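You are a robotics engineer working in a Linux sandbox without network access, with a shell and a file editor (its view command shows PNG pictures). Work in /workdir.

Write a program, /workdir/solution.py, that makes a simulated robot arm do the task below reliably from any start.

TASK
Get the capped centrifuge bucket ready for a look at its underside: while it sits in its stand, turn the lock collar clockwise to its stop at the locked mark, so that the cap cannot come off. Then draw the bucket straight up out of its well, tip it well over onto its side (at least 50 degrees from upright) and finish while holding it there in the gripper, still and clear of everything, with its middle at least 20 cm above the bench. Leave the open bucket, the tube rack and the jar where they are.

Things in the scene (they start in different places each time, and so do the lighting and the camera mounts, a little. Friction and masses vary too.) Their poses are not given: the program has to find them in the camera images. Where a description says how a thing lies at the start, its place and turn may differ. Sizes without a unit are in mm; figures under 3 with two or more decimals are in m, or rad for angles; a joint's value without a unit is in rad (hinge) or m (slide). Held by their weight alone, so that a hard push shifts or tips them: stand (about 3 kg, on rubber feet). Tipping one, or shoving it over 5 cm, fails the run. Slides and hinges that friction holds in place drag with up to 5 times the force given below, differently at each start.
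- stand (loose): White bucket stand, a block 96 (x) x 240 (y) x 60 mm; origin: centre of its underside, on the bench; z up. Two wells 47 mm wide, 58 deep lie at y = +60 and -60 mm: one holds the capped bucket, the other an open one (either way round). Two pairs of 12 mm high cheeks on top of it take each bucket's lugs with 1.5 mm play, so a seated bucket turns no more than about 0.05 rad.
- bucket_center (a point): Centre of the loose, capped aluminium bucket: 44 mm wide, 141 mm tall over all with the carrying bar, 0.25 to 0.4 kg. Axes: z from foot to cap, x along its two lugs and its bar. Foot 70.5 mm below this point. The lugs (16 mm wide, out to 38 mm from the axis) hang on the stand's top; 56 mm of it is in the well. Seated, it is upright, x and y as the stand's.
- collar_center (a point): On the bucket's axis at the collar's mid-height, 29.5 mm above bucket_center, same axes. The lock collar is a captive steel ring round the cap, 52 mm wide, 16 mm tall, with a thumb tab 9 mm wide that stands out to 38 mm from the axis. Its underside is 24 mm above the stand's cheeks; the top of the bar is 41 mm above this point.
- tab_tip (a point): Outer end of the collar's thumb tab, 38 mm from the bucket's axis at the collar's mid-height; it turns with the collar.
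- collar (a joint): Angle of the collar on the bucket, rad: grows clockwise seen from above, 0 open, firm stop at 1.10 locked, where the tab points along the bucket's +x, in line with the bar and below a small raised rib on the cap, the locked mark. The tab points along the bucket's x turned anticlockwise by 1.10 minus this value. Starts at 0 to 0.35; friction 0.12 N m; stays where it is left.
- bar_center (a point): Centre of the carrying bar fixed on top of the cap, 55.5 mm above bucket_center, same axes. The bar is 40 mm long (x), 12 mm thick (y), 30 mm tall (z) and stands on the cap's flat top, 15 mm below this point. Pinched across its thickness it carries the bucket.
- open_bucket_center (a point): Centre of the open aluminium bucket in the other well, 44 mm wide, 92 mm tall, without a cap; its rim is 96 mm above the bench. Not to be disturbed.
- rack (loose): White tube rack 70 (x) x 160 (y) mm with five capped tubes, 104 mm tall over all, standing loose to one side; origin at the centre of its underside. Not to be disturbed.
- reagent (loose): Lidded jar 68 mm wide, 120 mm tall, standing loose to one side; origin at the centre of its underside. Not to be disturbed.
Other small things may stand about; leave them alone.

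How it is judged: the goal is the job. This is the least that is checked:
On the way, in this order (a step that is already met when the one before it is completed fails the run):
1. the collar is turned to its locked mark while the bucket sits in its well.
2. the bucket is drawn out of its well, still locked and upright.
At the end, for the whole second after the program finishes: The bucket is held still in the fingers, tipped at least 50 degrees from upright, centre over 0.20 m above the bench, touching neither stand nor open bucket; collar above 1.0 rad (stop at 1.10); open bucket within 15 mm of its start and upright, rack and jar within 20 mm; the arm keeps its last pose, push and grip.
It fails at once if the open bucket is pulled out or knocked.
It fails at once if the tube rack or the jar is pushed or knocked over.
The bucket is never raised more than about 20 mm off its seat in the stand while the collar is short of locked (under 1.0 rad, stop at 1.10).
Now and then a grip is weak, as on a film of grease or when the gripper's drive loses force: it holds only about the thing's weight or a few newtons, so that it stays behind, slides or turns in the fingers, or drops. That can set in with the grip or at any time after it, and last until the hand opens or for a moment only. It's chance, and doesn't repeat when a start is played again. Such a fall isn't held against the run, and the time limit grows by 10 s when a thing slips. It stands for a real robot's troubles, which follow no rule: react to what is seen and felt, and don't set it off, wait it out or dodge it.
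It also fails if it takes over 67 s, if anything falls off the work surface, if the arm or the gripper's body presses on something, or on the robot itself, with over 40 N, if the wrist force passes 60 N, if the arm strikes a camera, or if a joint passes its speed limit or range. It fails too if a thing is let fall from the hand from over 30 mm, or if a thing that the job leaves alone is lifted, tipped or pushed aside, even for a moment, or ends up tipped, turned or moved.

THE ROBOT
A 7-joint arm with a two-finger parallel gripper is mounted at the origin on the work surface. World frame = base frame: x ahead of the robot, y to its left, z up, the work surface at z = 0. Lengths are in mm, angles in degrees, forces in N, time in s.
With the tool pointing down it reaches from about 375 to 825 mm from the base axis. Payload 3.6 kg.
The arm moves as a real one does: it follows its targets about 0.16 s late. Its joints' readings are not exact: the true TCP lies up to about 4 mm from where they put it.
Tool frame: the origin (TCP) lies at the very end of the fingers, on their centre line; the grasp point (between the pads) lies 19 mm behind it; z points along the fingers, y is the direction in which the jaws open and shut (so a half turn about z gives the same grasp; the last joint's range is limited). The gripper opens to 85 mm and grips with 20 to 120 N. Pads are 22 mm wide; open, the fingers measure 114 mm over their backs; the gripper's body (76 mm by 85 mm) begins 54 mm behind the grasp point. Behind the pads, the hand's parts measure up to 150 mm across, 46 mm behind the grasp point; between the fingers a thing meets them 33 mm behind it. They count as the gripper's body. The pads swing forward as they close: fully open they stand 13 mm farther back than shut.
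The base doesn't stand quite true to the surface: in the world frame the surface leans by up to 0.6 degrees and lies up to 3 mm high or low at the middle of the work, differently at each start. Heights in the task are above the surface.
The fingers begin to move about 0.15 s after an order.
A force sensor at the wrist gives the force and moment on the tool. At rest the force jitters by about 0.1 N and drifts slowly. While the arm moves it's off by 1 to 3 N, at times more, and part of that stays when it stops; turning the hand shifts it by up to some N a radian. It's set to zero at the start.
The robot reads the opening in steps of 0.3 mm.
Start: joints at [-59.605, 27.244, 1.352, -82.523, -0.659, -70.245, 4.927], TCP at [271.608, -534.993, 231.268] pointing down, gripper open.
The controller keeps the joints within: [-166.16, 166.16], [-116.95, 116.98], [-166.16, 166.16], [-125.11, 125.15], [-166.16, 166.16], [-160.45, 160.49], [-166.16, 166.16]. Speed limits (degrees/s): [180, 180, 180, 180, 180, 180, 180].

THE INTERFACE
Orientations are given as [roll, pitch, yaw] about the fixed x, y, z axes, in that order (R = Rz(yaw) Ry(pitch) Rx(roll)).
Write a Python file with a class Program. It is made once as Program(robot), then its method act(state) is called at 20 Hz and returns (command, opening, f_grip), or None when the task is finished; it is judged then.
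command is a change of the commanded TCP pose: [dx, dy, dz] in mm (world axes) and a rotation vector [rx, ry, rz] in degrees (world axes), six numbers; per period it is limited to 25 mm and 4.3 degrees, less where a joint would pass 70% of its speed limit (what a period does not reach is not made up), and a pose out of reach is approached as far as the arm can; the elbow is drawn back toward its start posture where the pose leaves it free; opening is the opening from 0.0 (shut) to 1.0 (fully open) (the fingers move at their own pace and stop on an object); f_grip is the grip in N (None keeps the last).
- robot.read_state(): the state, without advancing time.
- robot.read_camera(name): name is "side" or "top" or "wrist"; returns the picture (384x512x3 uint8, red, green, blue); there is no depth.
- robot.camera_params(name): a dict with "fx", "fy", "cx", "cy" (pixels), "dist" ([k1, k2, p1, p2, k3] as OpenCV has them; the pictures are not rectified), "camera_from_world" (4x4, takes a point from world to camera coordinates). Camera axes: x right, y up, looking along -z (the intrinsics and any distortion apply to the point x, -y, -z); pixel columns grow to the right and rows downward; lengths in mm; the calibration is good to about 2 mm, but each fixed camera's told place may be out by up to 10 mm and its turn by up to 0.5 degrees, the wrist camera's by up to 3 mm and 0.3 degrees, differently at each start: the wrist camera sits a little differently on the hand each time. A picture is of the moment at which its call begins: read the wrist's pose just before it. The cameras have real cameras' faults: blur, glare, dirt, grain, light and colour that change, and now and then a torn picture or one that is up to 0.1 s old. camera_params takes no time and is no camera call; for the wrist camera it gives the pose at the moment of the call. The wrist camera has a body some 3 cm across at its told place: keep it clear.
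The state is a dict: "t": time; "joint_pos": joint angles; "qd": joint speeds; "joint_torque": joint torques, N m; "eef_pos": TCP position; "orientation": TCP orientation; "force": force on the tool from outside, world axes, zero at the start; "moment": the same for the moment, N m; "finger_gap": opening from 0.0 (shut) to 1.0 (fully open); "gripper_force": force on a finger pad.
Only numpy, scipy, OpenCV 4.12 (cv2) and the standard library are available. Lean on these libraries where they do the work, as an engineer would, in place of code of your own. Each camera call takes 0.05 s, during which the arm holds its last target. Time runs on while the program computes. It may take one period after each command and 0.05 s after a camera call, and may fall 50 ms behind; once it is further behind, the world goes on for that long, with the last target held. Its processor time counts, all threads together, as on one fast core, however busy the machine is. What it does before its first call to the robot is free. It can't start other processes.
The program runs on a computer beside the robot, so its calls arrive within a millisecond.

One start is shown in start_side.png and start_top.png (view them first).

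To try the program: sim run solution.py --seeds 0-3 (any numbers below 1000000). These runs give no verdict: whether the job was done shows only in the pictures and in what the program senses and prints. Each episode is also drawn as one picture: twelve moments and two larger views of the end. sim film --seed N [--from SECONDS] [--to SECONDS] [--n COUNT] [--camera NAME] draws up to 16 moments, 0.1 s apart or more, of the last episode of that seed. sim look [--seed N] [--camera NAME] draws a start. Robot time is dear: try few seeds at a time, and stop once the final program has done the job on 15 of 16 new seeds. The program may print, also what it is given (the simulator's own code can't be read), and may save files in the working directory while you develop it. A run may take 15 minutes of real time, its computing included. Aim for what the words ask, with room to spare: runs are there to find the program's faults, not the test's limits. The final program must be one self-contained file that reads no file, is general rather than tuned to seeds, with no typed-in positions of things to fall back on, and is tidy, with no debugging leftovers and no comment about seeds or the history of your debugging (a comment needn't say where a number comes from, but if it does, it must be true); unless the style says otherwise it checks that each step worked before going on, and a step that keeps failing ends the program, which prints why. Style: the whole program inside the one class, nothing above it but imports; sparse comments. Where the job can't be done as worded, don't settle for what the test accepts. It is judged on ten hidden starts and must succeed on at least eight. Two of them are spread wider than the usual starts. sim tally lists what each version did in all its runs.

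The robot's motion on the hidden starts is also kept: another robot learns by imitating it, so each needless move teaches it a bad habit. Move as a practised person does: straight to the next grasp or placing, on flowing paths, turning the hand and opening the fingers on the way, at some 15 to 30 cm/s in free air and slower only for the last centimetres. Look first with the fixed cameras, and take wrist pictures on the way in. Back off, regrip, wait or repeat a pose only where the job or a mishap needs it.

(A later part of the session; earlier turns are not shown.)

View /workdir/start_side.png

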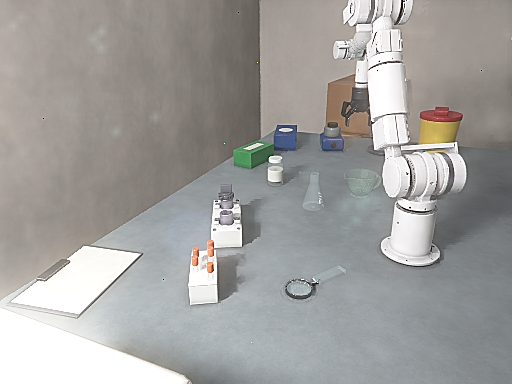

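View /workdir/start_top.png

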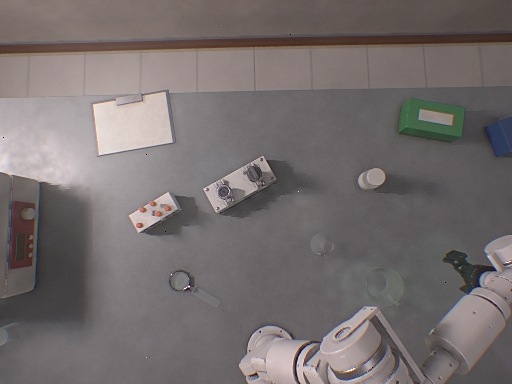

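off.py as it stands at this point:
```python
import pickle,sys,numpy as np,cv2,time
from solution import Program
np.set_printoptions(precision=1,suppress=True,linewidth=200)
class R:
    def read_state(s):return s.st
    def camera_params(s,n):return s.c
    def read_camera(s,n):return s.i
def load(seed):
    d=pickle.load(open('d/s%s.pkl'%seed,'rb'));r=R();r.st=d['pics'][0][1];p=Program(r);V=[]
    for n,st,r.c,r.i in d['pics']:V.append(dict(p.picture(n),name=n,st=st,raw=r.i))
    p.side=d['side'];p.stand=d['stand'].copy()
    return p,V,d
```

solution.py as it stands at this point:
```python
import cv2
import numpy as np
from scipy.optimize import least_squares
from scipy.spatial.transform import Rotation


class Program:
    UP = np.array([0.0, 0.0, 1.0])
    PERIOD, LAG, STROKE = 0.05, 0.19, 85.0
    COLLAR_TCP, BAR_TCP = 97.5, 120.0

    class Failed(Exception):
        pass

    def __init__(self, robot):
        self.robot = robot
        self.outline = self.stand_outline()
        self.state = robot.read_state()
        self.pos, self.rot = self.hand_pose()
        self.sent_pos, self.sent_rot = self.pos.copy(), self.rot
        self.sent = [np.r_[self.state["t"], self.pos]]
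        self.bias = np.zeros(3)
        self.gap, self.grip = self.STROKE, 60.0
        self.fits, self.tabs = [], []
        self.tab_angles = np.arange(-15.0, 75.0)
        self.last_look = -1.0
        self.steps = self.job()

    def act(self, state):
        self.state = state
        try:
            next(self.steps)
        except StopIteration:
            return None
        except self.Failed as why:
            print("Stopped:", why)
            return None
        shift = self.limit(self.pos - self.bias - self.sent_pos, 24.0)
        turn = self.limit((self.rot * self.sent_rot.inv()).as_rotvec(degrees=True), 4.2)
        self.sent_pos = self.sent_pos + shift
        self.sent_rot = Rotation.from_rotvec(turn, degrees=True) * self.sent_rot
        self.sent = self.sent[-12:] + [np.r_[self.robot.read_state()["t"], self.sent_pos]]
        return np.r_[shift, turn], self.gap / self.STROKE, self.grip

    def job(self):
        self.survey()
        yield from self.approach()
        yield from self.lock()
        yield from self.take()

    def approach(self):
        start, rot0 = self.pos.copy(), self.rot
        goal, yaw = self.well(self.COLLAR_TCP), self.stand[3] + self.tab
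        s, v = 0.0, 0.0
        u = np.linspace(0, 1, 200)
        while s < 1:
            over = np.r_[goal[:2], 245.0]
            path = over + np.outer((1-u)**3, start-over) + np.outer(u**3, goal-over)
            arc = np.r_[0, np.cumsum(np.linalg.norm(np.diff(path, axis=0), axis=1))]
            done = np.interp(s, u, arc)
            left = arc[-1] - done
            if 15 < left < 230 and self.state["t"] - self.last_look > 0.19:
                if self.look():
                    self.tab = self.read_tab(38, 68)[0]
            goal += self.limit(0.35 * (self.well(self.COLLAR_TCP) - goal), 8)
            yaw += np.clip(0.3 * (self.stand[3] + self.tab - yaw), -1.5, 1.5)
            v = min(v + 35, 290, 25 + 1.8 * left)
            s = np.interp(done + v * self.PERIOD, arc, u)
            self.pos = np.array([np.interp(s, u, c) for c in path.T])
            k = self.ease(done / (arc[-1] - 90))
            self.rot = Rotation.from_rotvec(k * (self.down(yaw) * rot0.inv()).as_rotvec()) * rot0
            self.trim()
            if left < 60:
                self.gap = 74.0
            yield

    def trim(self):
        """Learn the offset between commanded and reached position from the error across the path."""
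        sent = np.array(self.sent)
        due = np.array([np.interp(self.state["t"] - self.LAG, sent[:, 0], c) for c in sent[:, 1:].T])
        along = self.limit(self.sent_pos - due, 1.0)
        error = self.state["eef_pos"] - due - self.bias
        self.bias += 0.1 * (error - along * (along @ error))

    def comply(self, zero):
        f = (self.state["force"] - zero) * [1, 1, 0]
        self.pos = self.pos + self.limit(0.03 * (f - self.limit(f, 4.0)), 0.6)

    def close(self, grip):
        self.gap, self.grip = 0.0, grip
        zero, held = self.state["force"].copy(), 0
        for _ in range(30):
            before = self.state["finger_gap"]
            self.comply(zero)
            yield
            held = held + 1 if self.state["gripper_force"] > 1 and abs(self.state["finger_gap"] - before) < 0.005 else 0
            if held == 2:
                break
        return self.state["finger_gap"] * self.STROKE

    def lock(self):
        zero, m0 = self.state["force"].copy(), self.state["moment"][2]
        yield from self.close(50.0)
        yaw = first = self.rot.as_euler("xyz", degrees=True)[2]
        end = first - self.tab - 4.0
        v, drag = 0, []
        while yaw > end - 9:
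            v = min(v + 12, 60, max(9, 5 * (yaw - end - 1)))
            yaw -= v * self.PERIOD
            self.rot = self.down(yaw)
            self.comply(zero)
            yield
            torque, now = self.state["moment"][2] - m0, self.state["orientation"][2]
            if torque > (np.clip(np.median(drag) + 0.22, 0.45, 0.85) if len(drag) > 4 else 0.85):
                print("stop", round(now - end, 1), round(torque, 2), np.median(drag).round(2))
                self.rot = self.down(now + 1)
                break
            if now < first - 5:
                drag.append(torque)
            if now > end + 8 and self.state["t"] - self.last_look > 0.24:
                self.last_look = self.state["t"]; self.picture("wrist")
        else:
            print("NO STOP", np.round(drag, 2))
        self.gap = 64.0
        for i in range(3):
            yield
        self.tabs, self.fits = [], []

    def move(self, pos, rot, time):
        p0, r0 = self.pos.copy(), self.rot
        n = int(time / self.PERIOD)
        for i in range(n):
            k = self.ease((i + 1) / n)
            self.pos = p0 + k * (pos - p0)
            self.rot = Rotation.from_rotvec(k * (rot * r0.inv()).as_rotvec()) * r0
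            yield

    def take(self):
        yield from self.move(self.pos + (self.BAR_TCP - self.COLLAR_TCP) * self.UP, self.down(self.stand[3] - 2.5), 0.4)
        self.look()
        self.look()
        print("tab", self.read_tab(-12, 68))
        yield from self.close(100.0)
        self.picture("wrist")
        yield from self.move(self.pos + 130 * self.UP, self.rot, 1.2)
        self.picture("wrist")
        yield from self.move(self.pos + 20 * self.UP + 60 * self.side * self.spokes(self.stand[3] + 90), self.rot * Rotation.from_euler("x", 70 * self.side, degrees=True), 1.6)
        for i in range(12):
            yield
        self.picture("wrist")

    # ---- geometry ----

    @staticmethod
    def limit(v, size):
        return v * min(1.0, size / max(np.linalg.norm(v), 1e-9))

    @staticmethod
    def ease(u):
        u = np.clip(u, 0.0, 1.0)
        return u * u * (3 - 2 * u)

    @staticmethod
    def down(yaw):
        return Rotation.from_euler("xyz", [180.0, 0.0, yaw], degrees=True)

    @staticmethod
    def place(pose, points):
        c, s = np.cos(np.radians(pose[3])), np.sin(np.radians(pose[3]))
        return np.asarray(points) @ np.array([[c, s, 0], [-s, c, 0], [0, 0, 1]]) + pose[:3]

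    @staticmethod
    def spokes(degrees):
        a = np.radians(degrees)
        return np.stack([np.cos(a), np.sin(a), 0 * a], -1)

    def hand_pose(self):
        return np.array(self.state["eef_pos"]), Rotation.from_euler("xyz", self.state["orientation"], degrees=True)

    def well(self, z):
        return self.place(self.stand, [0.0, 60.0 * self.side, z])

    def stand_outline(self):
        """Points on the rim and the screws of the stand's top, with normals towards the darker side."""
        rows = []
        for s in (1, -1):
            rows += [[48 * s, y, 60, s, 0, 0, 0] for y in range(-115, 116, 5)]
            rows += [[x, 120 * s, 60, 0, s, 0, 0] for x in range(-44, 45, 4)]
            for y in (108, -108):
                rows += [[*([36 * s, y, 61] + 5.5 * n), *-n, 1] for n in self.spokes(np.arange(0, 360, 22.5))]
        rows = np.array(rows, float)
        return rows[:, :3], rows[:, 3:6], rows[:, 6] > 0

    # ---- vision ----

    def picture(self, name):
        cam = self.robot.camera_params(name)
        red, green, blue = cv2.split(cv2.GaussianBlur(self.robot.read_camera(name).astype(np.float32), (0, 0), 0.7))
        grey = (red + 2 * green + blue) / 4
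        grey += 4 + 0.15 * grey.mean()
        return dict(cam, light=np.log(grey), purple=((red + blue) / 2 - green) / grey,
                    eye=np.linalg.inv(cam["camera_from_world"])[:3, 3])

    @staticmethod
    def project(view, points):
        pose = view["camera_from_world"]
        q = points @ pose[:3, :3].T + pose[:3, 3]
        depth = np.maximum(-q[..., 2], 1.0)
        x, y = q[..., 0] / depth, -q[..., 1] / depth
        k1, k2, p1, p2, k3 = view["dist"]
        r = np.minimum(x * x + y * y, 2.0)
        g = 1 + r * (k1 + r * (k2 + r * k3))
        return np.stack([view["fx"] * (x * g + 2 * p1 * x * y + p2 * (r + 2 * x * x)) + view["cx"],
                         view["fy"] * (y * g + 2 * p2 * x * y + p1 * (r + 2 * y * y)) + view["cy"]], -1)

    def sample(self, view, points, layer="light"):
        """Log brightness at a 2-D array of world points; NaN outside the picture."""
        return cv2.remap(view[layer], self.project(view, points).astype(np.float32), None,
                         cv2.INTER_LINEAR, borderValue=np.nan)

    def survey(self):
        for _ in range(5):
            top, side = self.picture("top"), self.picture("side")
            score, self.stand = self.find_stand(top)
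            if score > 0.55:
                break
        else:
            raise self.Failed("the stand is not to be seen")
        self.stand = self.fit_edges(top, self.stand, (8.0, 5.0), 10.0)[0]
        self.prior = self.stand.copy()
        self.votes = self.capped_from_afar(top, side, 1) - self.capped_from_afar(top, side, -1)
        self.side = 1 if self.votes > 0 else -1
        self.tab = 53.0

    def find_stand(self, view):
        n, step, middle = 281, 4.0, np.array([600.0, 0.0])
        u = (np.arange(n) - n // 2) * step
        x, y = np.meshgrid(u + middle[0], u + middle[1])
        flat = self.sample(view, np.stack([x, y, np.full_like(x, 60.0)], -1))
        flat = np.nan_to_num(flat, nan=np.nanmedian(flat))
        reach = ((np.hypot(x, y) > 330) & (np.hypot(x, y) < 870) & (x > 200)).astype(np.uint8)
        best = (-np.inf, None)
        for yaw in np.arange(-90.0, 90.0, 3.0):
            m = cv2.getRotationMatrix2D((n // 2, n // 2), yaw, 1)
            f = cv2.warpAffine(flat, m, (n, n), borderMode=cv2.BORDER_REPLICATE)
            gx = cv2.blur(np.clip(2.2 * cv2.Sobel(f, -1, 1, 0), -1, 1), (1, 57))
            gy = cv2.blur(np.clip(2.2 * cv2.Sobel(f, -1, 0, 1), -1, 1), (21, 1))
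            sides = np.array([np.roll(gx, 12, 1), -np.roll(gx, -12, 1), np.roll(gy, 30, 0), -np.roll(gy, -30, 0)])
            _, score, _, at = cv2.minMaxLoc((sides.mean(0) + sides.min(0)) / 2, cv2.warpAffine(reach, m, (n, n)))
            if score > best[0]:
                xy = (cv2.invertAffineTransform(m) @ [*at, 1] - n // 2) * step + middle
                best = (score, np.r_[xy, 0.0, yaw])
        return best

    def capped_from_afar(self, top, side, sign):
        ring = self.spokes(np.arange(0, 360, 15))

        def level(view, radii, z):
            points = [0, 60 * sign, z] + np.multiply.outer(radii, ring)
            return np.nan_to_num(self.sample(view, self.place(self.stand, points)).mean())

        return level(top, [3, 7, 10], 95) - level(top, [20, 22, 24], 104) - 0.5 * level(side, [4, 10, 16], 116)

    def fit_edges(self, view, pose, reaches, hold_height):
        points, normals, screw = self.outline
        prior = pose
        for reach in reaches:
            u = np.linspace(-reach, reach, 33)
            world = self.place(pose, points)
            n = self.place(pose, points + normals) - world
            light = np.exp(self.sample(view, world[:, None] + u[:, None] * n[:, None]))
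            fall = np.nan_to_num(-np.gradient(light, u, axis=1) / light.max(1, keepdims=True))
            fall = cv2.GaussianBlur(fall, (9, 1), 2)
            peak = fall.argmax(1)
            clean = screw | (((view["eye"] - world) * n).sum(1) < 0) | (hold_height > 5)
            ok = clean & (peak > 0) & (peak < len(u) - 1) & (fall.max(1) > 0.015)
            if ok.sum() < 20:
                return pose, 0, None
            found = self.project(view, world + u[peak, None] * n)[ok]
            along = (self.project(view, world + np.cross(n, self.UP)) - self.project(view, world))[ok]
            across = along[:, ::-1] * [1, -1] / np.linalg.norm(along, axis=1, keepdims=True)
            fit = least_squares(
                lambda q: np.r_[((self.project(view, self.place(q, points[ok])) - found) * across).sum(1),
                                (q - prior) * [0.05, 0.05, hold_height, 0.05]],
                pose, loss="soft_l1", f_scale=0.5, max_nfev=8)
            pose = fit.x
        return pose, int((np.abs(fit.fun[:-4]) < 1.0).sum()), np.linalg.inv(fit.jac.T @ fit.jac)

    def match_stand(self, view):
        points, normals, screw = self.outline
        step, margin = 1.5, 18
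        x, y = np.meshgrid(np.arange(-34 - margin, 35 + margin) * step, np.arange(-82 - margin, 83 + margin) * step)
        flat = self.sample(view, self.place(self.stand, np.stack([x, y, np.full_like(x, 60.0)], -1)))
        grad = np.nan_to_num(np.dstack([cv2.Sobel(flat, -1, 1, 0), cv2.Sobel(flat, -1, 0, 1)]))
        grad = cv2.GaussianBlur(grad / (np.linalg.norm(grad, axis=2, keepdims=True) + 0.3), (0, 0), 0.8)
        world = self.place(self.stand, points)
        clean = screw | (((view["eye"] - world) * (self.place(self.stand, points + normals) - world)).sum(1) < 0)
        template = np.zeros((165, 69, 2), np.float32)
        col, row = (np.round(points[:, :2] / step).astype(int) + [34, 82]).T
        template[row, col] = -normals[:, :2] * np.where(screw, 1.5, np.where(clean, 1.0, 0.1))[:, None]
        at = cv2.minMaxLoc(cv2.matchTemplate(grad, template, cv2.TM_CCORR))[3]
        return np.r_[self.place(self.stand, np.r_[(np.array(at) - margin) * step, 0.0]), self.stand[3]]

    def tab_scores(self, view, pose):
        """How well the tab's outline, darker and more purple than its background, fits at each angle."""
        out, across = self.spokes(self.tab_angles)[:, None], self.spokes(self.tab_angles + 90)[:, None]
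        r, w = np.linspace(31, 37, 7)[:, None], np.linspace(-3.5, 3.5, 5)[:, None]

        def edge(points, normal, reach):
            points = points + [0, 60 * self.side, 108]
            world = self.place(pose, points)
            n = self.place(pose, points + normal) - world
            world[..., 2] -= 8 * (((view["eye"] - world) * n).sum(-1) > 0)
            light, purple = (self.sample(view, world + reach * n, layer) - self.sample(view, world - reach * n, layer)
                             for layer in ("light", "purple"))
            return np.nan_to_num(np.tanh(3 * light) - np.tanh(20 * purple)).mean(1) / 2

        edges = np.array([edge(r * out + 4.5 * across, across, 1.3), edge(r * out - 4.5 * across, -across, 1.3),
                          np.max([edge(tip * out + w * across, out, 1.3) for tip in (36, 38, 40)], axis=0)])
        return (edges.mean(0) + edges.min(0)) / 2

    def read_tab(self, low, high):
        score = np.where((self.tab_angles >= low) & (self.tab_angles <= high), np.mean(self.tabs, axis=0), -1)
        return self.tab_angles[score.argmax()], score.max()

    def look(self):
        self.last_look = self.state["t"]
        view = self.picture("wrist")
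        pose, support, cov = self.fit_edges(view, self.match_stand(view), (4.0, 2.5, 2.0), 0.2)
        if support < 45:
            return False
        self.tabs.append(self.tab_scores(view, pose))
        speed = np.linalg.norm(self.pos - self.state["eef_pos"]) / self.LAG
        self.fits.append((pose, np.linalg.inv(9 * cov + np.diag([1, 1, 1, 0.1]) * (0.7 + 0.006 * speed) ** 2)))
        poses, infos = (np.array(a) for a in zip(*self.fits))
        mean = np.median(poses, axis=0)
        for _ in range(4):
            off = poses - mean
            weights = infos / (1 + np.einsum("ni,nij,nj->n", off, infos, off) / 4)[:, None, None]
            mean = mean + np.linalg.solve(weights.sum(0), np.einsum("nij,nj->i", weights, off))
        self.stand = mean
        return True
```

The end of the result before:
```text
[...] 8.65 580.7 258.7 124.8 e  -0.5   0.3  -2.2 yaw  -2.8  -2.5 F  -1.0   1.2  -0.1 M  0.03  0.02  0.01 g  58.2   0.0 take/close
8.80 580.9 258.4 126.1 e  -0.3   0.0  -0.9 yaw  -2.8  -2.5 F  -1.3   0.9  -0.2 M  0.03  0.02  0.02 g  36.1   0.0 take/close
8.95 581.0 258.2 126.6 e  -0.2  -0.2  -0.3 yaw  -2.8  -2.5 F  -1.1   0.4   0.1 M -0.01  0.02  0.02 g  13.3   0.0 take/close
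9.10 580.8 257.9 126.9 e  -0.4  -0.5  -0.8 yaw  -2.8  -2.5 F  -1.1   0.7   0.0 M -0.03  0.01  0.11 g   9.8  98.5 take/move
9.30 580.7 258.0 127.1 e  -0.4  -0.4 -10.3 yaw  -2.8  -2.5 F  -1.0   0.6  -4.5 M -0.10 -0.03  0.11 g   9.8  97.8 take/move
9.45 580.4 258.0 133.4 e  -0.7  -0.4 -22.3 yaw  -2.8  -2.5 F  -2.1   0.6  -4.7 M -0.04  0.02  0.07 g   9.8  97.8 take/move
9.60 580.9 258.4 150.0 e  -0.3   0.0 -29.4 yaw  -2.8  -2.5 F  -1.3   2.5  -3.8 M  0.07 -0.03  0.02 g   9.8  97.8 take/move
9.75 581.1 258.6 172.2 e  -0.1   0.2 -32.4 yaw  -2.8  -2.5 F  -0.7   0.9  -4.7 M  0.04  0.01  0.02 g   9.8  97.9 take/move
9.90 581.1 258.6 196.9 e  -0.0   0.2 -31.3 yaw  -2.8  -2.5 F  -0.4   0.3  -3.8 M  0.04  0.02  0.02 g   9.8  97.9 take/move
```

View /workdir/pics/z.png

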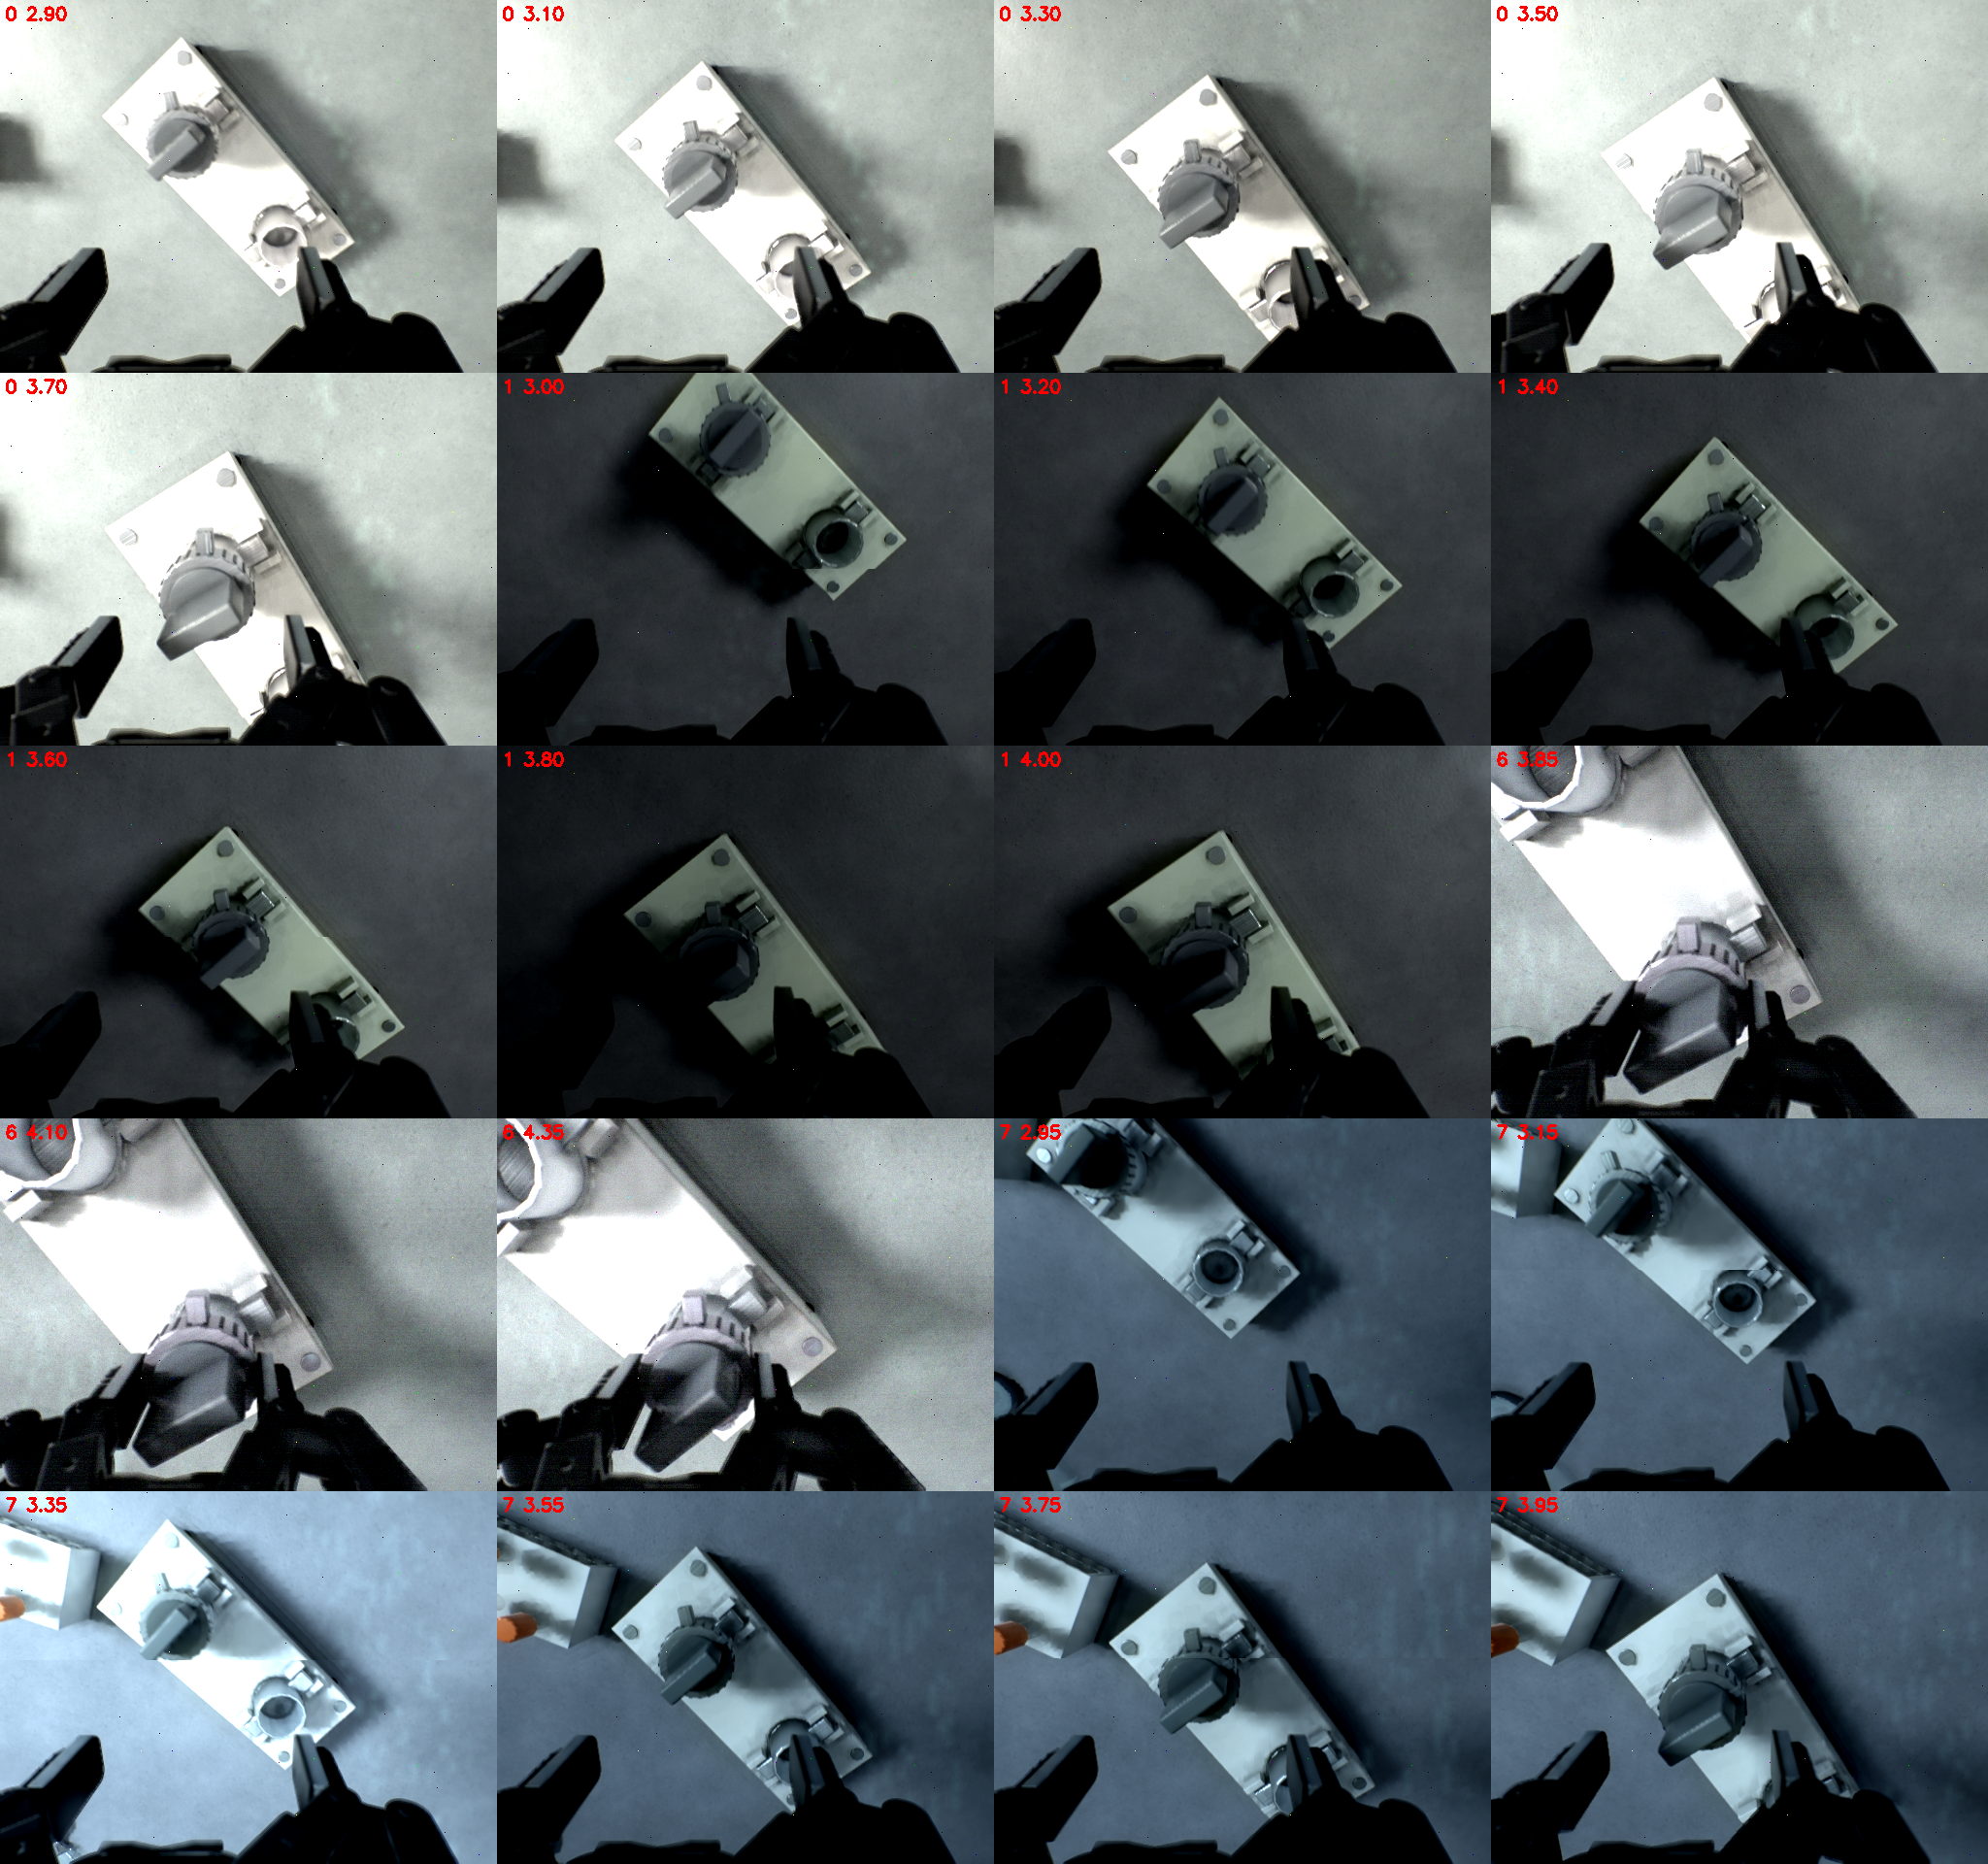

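```bash
cd /workdir; cat > ed.py <<'E'
s=open('solution.py').read()
def rep(a,b,new):
    global s
    i=s.index(a);j=s.index(b,i) if b else len(s)
    s=s[:i]+new+s[j:]
    open('solution.py','w').write(s)
def sub(a,b):
    global s
    assert a in s,a
    s=s.replace(a,b);open('solution.py','w').write(s)
E
python3 - <<'E'
from ed import *
sub("        self.outline = self.stand_outline()\n","        self.outline = self.stand_outline()\n        self.side = 1\n")
rep("    def picture(self","    @staticmethod\n    def project",'''    def picture(self, name):
        cam = self.robot.camera_params(name)
        grey = cv2.cvtColor(self.robot.read_camera(name).astype(np.float32), cv2.COLOR_RGB2GRAY)
        light = np.log(cv2.GaussianBlur(grey, (0, 0), 0.7) + 4 + 0.15 * grey.mean())
        return dict(cam, name=name, light=light, eye=np.linalg.inv(cam["camera_from_world"])[:3, 3])

''')
sub(', layer="light"','');sub('view[layer]','view["light"]')
sub("self.stand = self.fit_edges(top, self.stand, (8.0, 5.0), 10.0)[0]\n        self.prior = self.stand.copy()","self.stand = self.fit_edges(top, self.stand, (8.0, 5.0, 5.0), 10.0)[0]")
rep("    def fit_edges(","    def read_tab",'''    def visible_edges(self, view, pose):
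        """Edges of the stand and the collar in plain view: points, normals to the darker side, sureness."""
        points, normals, screw = self.outline
        eye = self.place([0, 0, 0, -pose[3]], view["eye"] - pose[:3])
        sure = screw | (((eye - points) * normals).sum(1) < 0)
        seen = np.ones(len(points), bool)
        for sign, z, radius in ((1, 80, 25), (1, 100, 30), (1, 112, 30), (1, 130, 20), (1, 145, 20), (-1, 96, 25)):
            ray = points + (eye - points) * (z - 60) / (eye[2] - 60)
            seen &= np.hypot(ray[:, 0], ray[:, 1] - 60 * sign * self.side) > radius
        points, normals, sure = points[seen], normals[seen], sure[seen]
        if view["name"] != "wrist":
            return points, normals, sure
        out, axis = self.spokes(np.arange(85, 320, 8)), np.array([0.0, 60 * self.side, 111])
        rim = axis + 26 * out
        rim[((eye - rim) * out).sum(1) > 0, 2] = 97
        points, normals, sure = np.r_[points, rim], np.r_[normals, -out], np.r_[sure, np.ones(len(rim), bool)]
        col, row = self.project(view, self.place(pose, points)).T
        hand = (row > 335) | ((row > 235) & ((col < 135) | ((col > 285) & (col < 345 + 0.9 * (row - 235)))))
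        seen = (col > 5) & (col < 506) & (row > 5) & ~hand
        return points[seen], normals[seen], sure[seen]

    def fit_edges(self, view, pose, reaches, hold_height):
        """Refine the stand's [x, y, z, yaw]; also returns which edge points agree, and the covariance."""
        points, normals, sure = self.visible_edges(view, pose)
        prior = q = np.r_[pose, 0.0]  # the fifth unknown is how far bright areas bleed, in pixels
        for reach in reaches:
            if len(points) < 30:
                return pose, np.zeros(1, bool), None
            u = np.linspace(-reach, reach, 33)
            world = self.place(q, points)
            n = self.place(q, points + normals) - world
            light = np.exp(self.sample(view, world[:, None] + u[:, None] * n[:, None]))
            fall = np.nan_to_num(-np.gradient(light, u, axis=1) / light.max(1, keepdims=True))
            fall = cv2.GaussianBlur(fall, (9, 1), 2)
            peak = fall.argmax(1)
            ok = (sure | (reach < reaches[0])) & (peak > 0) & (peak < len(u) - 1) & (fall.max(1) > 0.012)
            if ok.sum() < 20:
                return pose, np.zeros(1, bool), None
            found = self.project(view, world + u[peak, None] * n)[ok]
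            along = (self.project(view, world + np.cross(n, self.UP)) - self.project(view, world))[ok]
            across = along[:, ::-1] * [1, -1] / np.linalg.norm(along, axis=1, keepdims=True)
            fit = least_squares(
                lambda x: np.r_[((self.project(view, self.place(x, points[ok])) - found) * across).sum(1) + x[4],
                                (x - prior) * [0.05, 0.05, hold_height, 0.05, 1.0]],
                q, loss="soft_l1" if reach == reaches[0] else "cauchy", f_scale=0.6, max_nfev=7)
            q = fit.x
        ok[ok] = np.abs(fit.fun[:-5]) < 1.0
        return q[:4], ok, np.linalg.inv(fit.jac.T @ fit.jac + 1e-3 * np.eye(5))[:4, :4]

    def match_stand(self, view):
        """Coarse pose of the stand in a wrist picture, by sliding its outline over the flattened picture."""
        step, margin = 1.5, 18
        points, normals, sure = self.visible_edges(dict(view, name=""), self.stand)
        x, y = np.meshgrid(np.arange(-36 - margin, 37 + margin) * step, np.arange(-88 - margin, 89 + margin) * step)
        base = self.stand * [1, 1, 0, 1]
        flat = self.sample(view, self.place(base, np.stack([x, y, np.full_like(x, 60.0)], -1)))
        grad = np.nan_to_num(np.dstack([cv2.Sobel(flat, -1, 1, 0), cv2.Sobel(flat, -1, 0, 1)]))
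        grad = cv2.GaussianBlur(grad / (np.linalg.norm(grad, axis=2, keepdims=True) + 0.3), (0, 0), 0.6)
        eye = self.place([0, 0, 0, -base[3]], view["eye"] - base[:3])
        best = (-np.inf, None)
        for rise in (-6.0, -2.0, 2.0, 6.0):
            grow = rise / (eye[2] - 60 - rise)
            template = np.zeros((177, 73, 2), np.float32)
            col, row = (np.round(points[:, :2] * (1 + grow) / step).astype(int) + [36, 88]).T
            template[row, col] = -normals[:, :2] * np.where(sure, 1.0, 0.2)[:, None]
            _, score, _, at = cv2.minMaxLoc(cv2.matchTemplate(grad, template, cv2.TM_CCORR))
            if score > best[0]:
                best = (score, np.r_[((np.array(at) - margin) * step + grow * eye[:2]) / (1 + grow), rise])
        return np.r_[self.place(base, best[1]), base[3]]

    def tab_scores(self, view, pose, P=(108, 8, 1.3, 3, 31, 1)):
        """How well the tab's dark outline fits at each angle."""
        out, across = self.spokes(self.tab_angles)[:, None], self.spokes(self.tab_angles + 90)[:, None]
        r, w = np.linspace(P[4], 37, 7)[:, None], np.linspace(-3.5, 3.5, 5)[:, None]

        def edge(points, normal):
            points = points + [0, 60 * self.side, P[0]]
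            world = self.place(pose, points)
            n = self.place(pose, points + normal) - world
            world[..., 2] -= P[1] * (((view["eye"] - world) * n).sum(-1) > 0)
            rise, askew = (np.nan_to_num(self.sample(view, world + d) - self.sample(view, world - d))
                           for d in (P[2] * n, P[2] * np.cross(n, self.UP)))
            return (rise / (np.abs(rise) + P[5] * np.abs(askew) + 1 / P[3])).mean(1)

        edges = np.array([edge(r * out + 4.5 * across, across), edge(r * out - 4.5 * across, -across),
                          np.max([edge(tip * out + w * across, out) for tip in (37, 38, 39)], axis=0)])
        return (edges.mean(0) + edges.min(0)) / 2

''')
rep("    def look(",None,'''    def look(self):
        self.last_look = self.state["t"]
        view = self.picture("wrist")
        pose, agree, cov = self.fit_edges(view, self.match_stand(view), (3.5, 2.5, 2.0), 0.2)
        if agree.sum() < 60 or agree.mean() < 0.55 or abs(pose[2]) > 13:
            return False
        self.tabs.append(self.tab_scores(view, pose))
        speed = np.linalg.norm(self.pos - self.state["eef_pos"]) / self.LAG
        cov = 9 * cov + np.diag([1, 1, 1, 0.1]) * (0.7 + 0.004 * speed) ** 2
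        self.fits.append((pose, np.linalg.inv(cov) * agree.mean() ** 4))
        poses, infos = (np.array(a) for a in zip(*self.fits))
        mean = np.median(poses, axis=0)
        for _ in range(4):
            off = poses - mean
            weights = infos / (1 + np.einsum("ni,nij,nj->n", off, infos, off) / 4)[:, None, None]
            mean = mean + np.linalg.solve(weights.sum(0), np.einsum("nij,nj->i", weights, off))
        self.stand = mean
        return True
''')
E
cat > t5.py <<'E'
from off import *
for s in sys.argv[1].split(','):
    p,V,d=load(s);it=iter(V);p.picture=lambda n:next(it);p.survey();print('seed',s,p.stand,round(p.votes,2))
    for v in V[2:-5]:
        if v['name']!='wrist':continue
        t=time.process_time();pose,n,cov=p.fit_edges(v,p.match_stand(v),(3.5,2.5,2),.2)
        sc=p.tab_scores(v,pose);t=time.process_time()-t
        p.picture=lambda n:v;p.state=v['st'];p.pos=min(d['log'],key=lambda l:abs(l[0]['t']-v['st']['t']))[1];ok=p.look()
        print(' ',round(v['st']['t'],2),round(v['st']['eef_pos'][2]),round(v['st']['orientation'][2]-pose[3]),pose,n.sum(),n.mean().round(2),'tab',p.tab_angles[sc.argmax()],sc.max().round(2),p.stand if ok else '',int(t*1000))
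E
python3 t5.py 0,1,5,6,7
```

```text
seed 0 [552.7  61.2   0.  -28. ] 0.21
  2.3 234 36 [543.7  56.8  16.6 -25.9] 63 0.43 tab 53.0 0.06  20
  2.5 231 44 [544.5  56.1   9.5 -28. ] 116 0.63 tab 47.0 0.1 [544.5  56.1   9.5 -28. ] 20
  2.7 224 47 [545.2  56.    8.8 -27.9] 110 0.5 tab -15.0 0.17  21
  2.9 211 49 [546.1  55.2  10.5 -27.9] 130 0.73 tab 61.0 0.2 [545.7  55.4  10.  -27.9] 21
  3.1 191 51 [545.4  54.5   9.5 -28.3] 119 0.73 tab 61.0 0.4 [545.6  55.    9.9 -28.1] 22
  3.3 170 55 [544.1  55.5   6.3 -28.3] 83 0.59 tab 61.0 0.36 [545.4  55.    9.3 -28.1] 19
  3.5 151 58 [545.1  54.8   7.7 -28.2] 93 0.7 tab -5.0 0.22 [545.3  55.    8.7 -28.2] 18
  3.7 136 60 [544.9  54.9   6.8 -28.2] 90 0.73 tab -4.0 0.23 [545.2  55.    8.1 -28.2] 20
  4.75 106 62 [545.7  55.3   8.2 -28.1] 62 0.54 tab 1.0 0.18  18
  5.0 106 59 [559.9  47.7  -3.  -28.4] 27 0.22 tab -5.0 0.09  20
  5.25 106 51 [544.   54.8   3.1 -30.1] 30 0.22 tab 13.0 0.2  18
  5.5 106 37 [547.3  55.    3.7 -28.4] 44 0.27 tab 5.0 0.25  18
  5.75 106 25 [546.1  54.    3.1 -28.2] 32 0.21 tab 2.0 0.28  18
  6.0 106 13 [540.1  52.9   0.2 -28.1] 62 0.43 tab 24.0 0.17  17
  7.1 121 -2 [543.8  57.6   4.6 -28.5] 74 0.44 tab 0.0 0.34  18
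  7.15 124 -2 [544.4  58.1   5.7 -28.5] 79 0.47 tab -2.0 0.36  19
  7.85 130 -3 [540.2  55.7  -0.3 -28.3] 62 0.32 tab -4.0 0.29  19
seed 1 [606.4 139.4   0.   25.6] 0.59
  2.6 233 31 [602.7 128.6  20.2  27.4] 63 0.64 tab -15.0 0.0  19
  2.8 229 41 [613.1 124.6   1.   25. ] 112 0.63 tab -15.0 0.0 [613.1 124.6   1.   25. ] 20
  3.0 224 44 [613.  124.    0.8  24.8] 134 0.66 tab 59.0 0.47 [613.  124.3   0.9  24.9] 19
  3.2 213 44 [612.6 124.2   3.1  24.9] 154 0.79 tab 59.0 0.39 [612.8 124.2   2.2  24.9] 19
  3.4 196 45 [613.  123.8   2.5  25. ] 147 0.81 tab 60.0 0.32 [612.9 124.    2.4  25. ] 20
  3.6 175 48 [614.6 124.3  -1.8  25.6] 106 0.63 tab 41.0 0.35 [613.1 124.1   1.8  25. ] 22
  3.8 159 53 [612.7 123.1   1.3  24.9] 67 0.49 tab 9.0 0.37  18
  4.0 144 57 [612.4 122.6   0.8  25.2] 66 0.52 tab 38.0 0.38  19
  5.15 111 62 [615.2 124.2   5.8  25.4] 61 0.54 tab 44.0 0.37  17
  5.4 111 59 [615.6 124.4   6.6  25.3] 62 0.54 tab 42.0 0.39  18
  6.05 122 37 [613.1 124.7   0.6  25.4] 90 0.53 tab 61.0 0.58  21
  6.1 125 33 [613.1 124.6   0.2  25.5] 94 0.54 tab 60.0 0.55  20
  6.8 133 -1 [613.8 126.4   1.   25.2] 110 0.56 tab 60.0 0.65 [613.3 124.5   1.6  25. ] 19
seed 5 [677.6  12.8  -0.  -12.8] -0.62
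  2.0 236 30 [681.3  10.8   9.8 -11.9] 48 0.74 tab -15.0 0.0  18
  2.2 232 40 [681.7  11.6  -0.4 -12.3] 77 0.66 tab -13.0 0.0 [681.7  11.6  -0.4 -12.3] 20
  2.4 224 45 [682.1  11.9  -2.9 -13. ] 94 0.69 tab 58.0 0.62 [681.9  11.9  -2.3 -12.7] 19
  2.6 209 48 [681.4  11.3  -1.3 -12.8] 117 0.75 tab 58.0 0.62 [681.6  11.5  -1.6 -12.8] 19
  2.8 186 53 [682.1  11.7   0.4 -13. ] 123 0.79 tab 58.0 0.43 [681.8  11.5  -0.7 -12.9] 19
  3.0 164 56 [681.4  11.7  -0.8 -13. ] 101 0.71 tab 57.0 0.42 [681.7  11.5  -0.7 -12.9] 19
  3.2 143 57 [681.4  12.   -0.6 -12.9] 78 0.63 tab -5.0 0.31 [681.6  11.6  -0.7 -12.9] 20
  3.4 128 57 [681.5  12.2  -0.2 -12.4] 66 0.6 tab -5.0 0.33 [681.6  11.7  -0.7 -12.9] 20
  4.45 97 58 [680.9  12.3  -1.8 -12.9] 43 0.53 tab 66.0 0.31  18
  4.7 97 55 [681.8  12.4  -0.5 -13.1] 43 0.52 tab 64.0 0.34  16
  4.95 97 45 [682.2  11.9  -0.3 -13.2] 55 0.56 tab 31.0 0.5  19
  5.2 97 34 [682.6  10.4  -1.6 -13.7] 64 0.58 tab 23.0 0.44 [681.8  11.5  -0.8 -13. ] 19
  5.45 97 21 [682.8  10.5  -1.3 -13.2] 62 0.57 tab 22.0 0.23 [681.9  11.4  -0.9 -13. ] 20
  5.7 97 9 [682.7   9.9  -1.3 -13.1] 67 0.66 tab 11.0 0.31 [681.9  11.2  -1.  -13. ] 20
  6.85 110 -3 [681.3   9.7  -2.6 -12.8] 77 0.75 tab -1.0 0.27 [681.8  10.8  -1.5 -13. ] 19
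  6.9 114 -3 [681.5  10.4  -1.8 -12.8] 82 0.78 tab 1.0 0.39 [681.7  10.7  -1.6 -12.9] 21
  7.6 120 -3 [681.5  10.1  -2.  -12.8] 74 0.69 tab -1.0 0.44 [681.6  10.6  -1.7 -12.9] 20
seed 6 [ 570.9 -137.7   -0.    -6.7] -0.41
  1.4 237 5 [ 571.4 -135.4    7.3   -6.6] 60 0.62 tab 51.0 0.01 [ 571.4 -135.4    7.3   -6.6] 19
  1.6 236 19 [ 571.  -136.7    3.9   -7. ] 84 0.64 tab 60.0 0.38 [ 571.2 -136.     5.2   -6.9] 20
  1.8 230 32 [ 571.7 -137.4    4.4   -7.1] 109 0.75 tab 59.0 0.35 [ 571.6 -136.8    5.1   -7. ] 20
  2.0 217 44 [ 571.6 -134.7   -3.    -5.9] 110 0.65 tab 57.0 0.3 [ 571.5 -135.9    2.4   -6.7] 20
  2.2 194 55 [ 573.6 -138.     8.    -7.6] 125 0.79 tab 60.0 0.35 [ 572.5 -137.2    6.    -7.1] 20
  2.4 168 59 [ 573.7 -137.7    7.9   -7.7] 85 0.61 tab -7.0 0.22 [ 572.7 -137.4    6.6   -7.2] 19
  2.6 146 59 [ 573.8 -137.6    7.8   -7.7] 75 0.64 tab -5.0 0.22 [ 573.  -137.4    6.9   -7.3] 18
  2.8 130 60 [ 574.2 -137.3    7.4   -7.8] 79 0.74 tab -5.0 0.26 [ 573.4 -137.4    7.1   -7.5] 18
  3.85 99 60 [ 574.9 -137.4    8.7   -7.7] 54 0.67 tab 11.0 0.23  17
  4.1 99 57 [ 575.8 -137.5    9.8   -8. ] 53 0.66 tab 12.0 0.24  17
  4.35 99 47 [ 578.8 -134.7   13.1   -8.2] 53 0.58 tab -4.0 0.16  18
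  4.6 99 36 [ 577.6 -136.7    9.9   -8.7] 40 0.39 tab -7.0 0.28  20
  4.85 99 22 [ 573.1 -138.5    5.9   -6.5] 43 0.41 tab 0.0 0.33  19
  5.1 99 10 [ 574.  -141.6   -7.    -6.6] 37 0.37 tab 20.0 0.18  18
  6.45 113 -3 [ 570.  -138.1   -0.1   -7.6] 69 0.68 tab 2.0 0.25 [ 573.  -137.5    6.4   -7.5] 19
  6.5 117 -3 [ 593.4 -141.4   -1.3   -7. ] 43 0.35 tab 0.0 0.04  18
  7.2 122 -3 [ 573.1 -138.5    8.4   -6.3] 56 0.54 tab -15.0 0.17  18
seed 7 [564.6 201.6   0.  -15.7] 0.24
  2.75 233 40 [565.2 200.8  12.4 -15.7] 111 0.8 tab -15.0 0.0 [565.2 200.8  12.4 -15.7] 19
  2.95 229 45 [565.1 200.7   8.1 -16.1] 127 0.77 tab -10.0 0.09 [565.1 200.8   9.9 -15.9] 21
  3.15 223 45 [563.3 204.6  -1.9 -16. ] 141 0.67 tab -15.0 0.32 [564.7 201.4   7.5 -15.9] 20
  3.35 211 44 [562.5 204.2  -2.9 -15.4] 112 0.59 tab -11.0 0.3 [564.5 201.8   6.1 -15.8] 21
  3.55 191 50 [563.1 200.8   5.4 -16.4] 113 0.68 tab 60.0 0.54 [564.1 201.5   6.  -15.9] 20
  3.75 168 53 [563.2 201.3  -0.5 -15.7] 99 0.68 tab 59.0 0.47 [564.  201.6   4.3 -15.9] 22
  3.95 151 57 [563.  200.6   5.1 -16.2] 87 0.67 tab 9.0 0.42 [563.8 201.3   4.7 -15.9] 20
  4.15 135 58 [563.1 200.7   5.1 -16.1] 79 0.64 tab 10.0 0.46 [563.7 201.1   4.9 -16. ] 19
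  5.2 105 49 [563.2 201.1   4.1 -16.1] 56 0.49 tab 16.0 0.43  19
  5.45 105 46 [563.  201.4   4.8 -16.5] 62 0.46 tab 10.0 0.45  20
  5.7 105 36 [565.2 201.2   4.5 -16.1] 64 0.39 tab 6.0 0.24  21
  5.95 105 24 [563.8 201.7   4.2 -16.1] 58 0.4 tab 23.0 0.44  20
  6.2 105 12 [566.2 201.7   5.3 -16.3] 67 0.49 tab -6.0 0.32  19
  8.35 115 -6 [565.2 200.8   6.1 -15.7] 76 0.54 tab 1.0 0.4  19
  8.4 119 -5 [565.4 201.    6.7 -15.7] 71 0.48 tab 1.0 0.31  19
  9.1 127 -3 [564.9 201.8   4.4 -15.9] 97 0.54 tab -13.0 0.3  20
```

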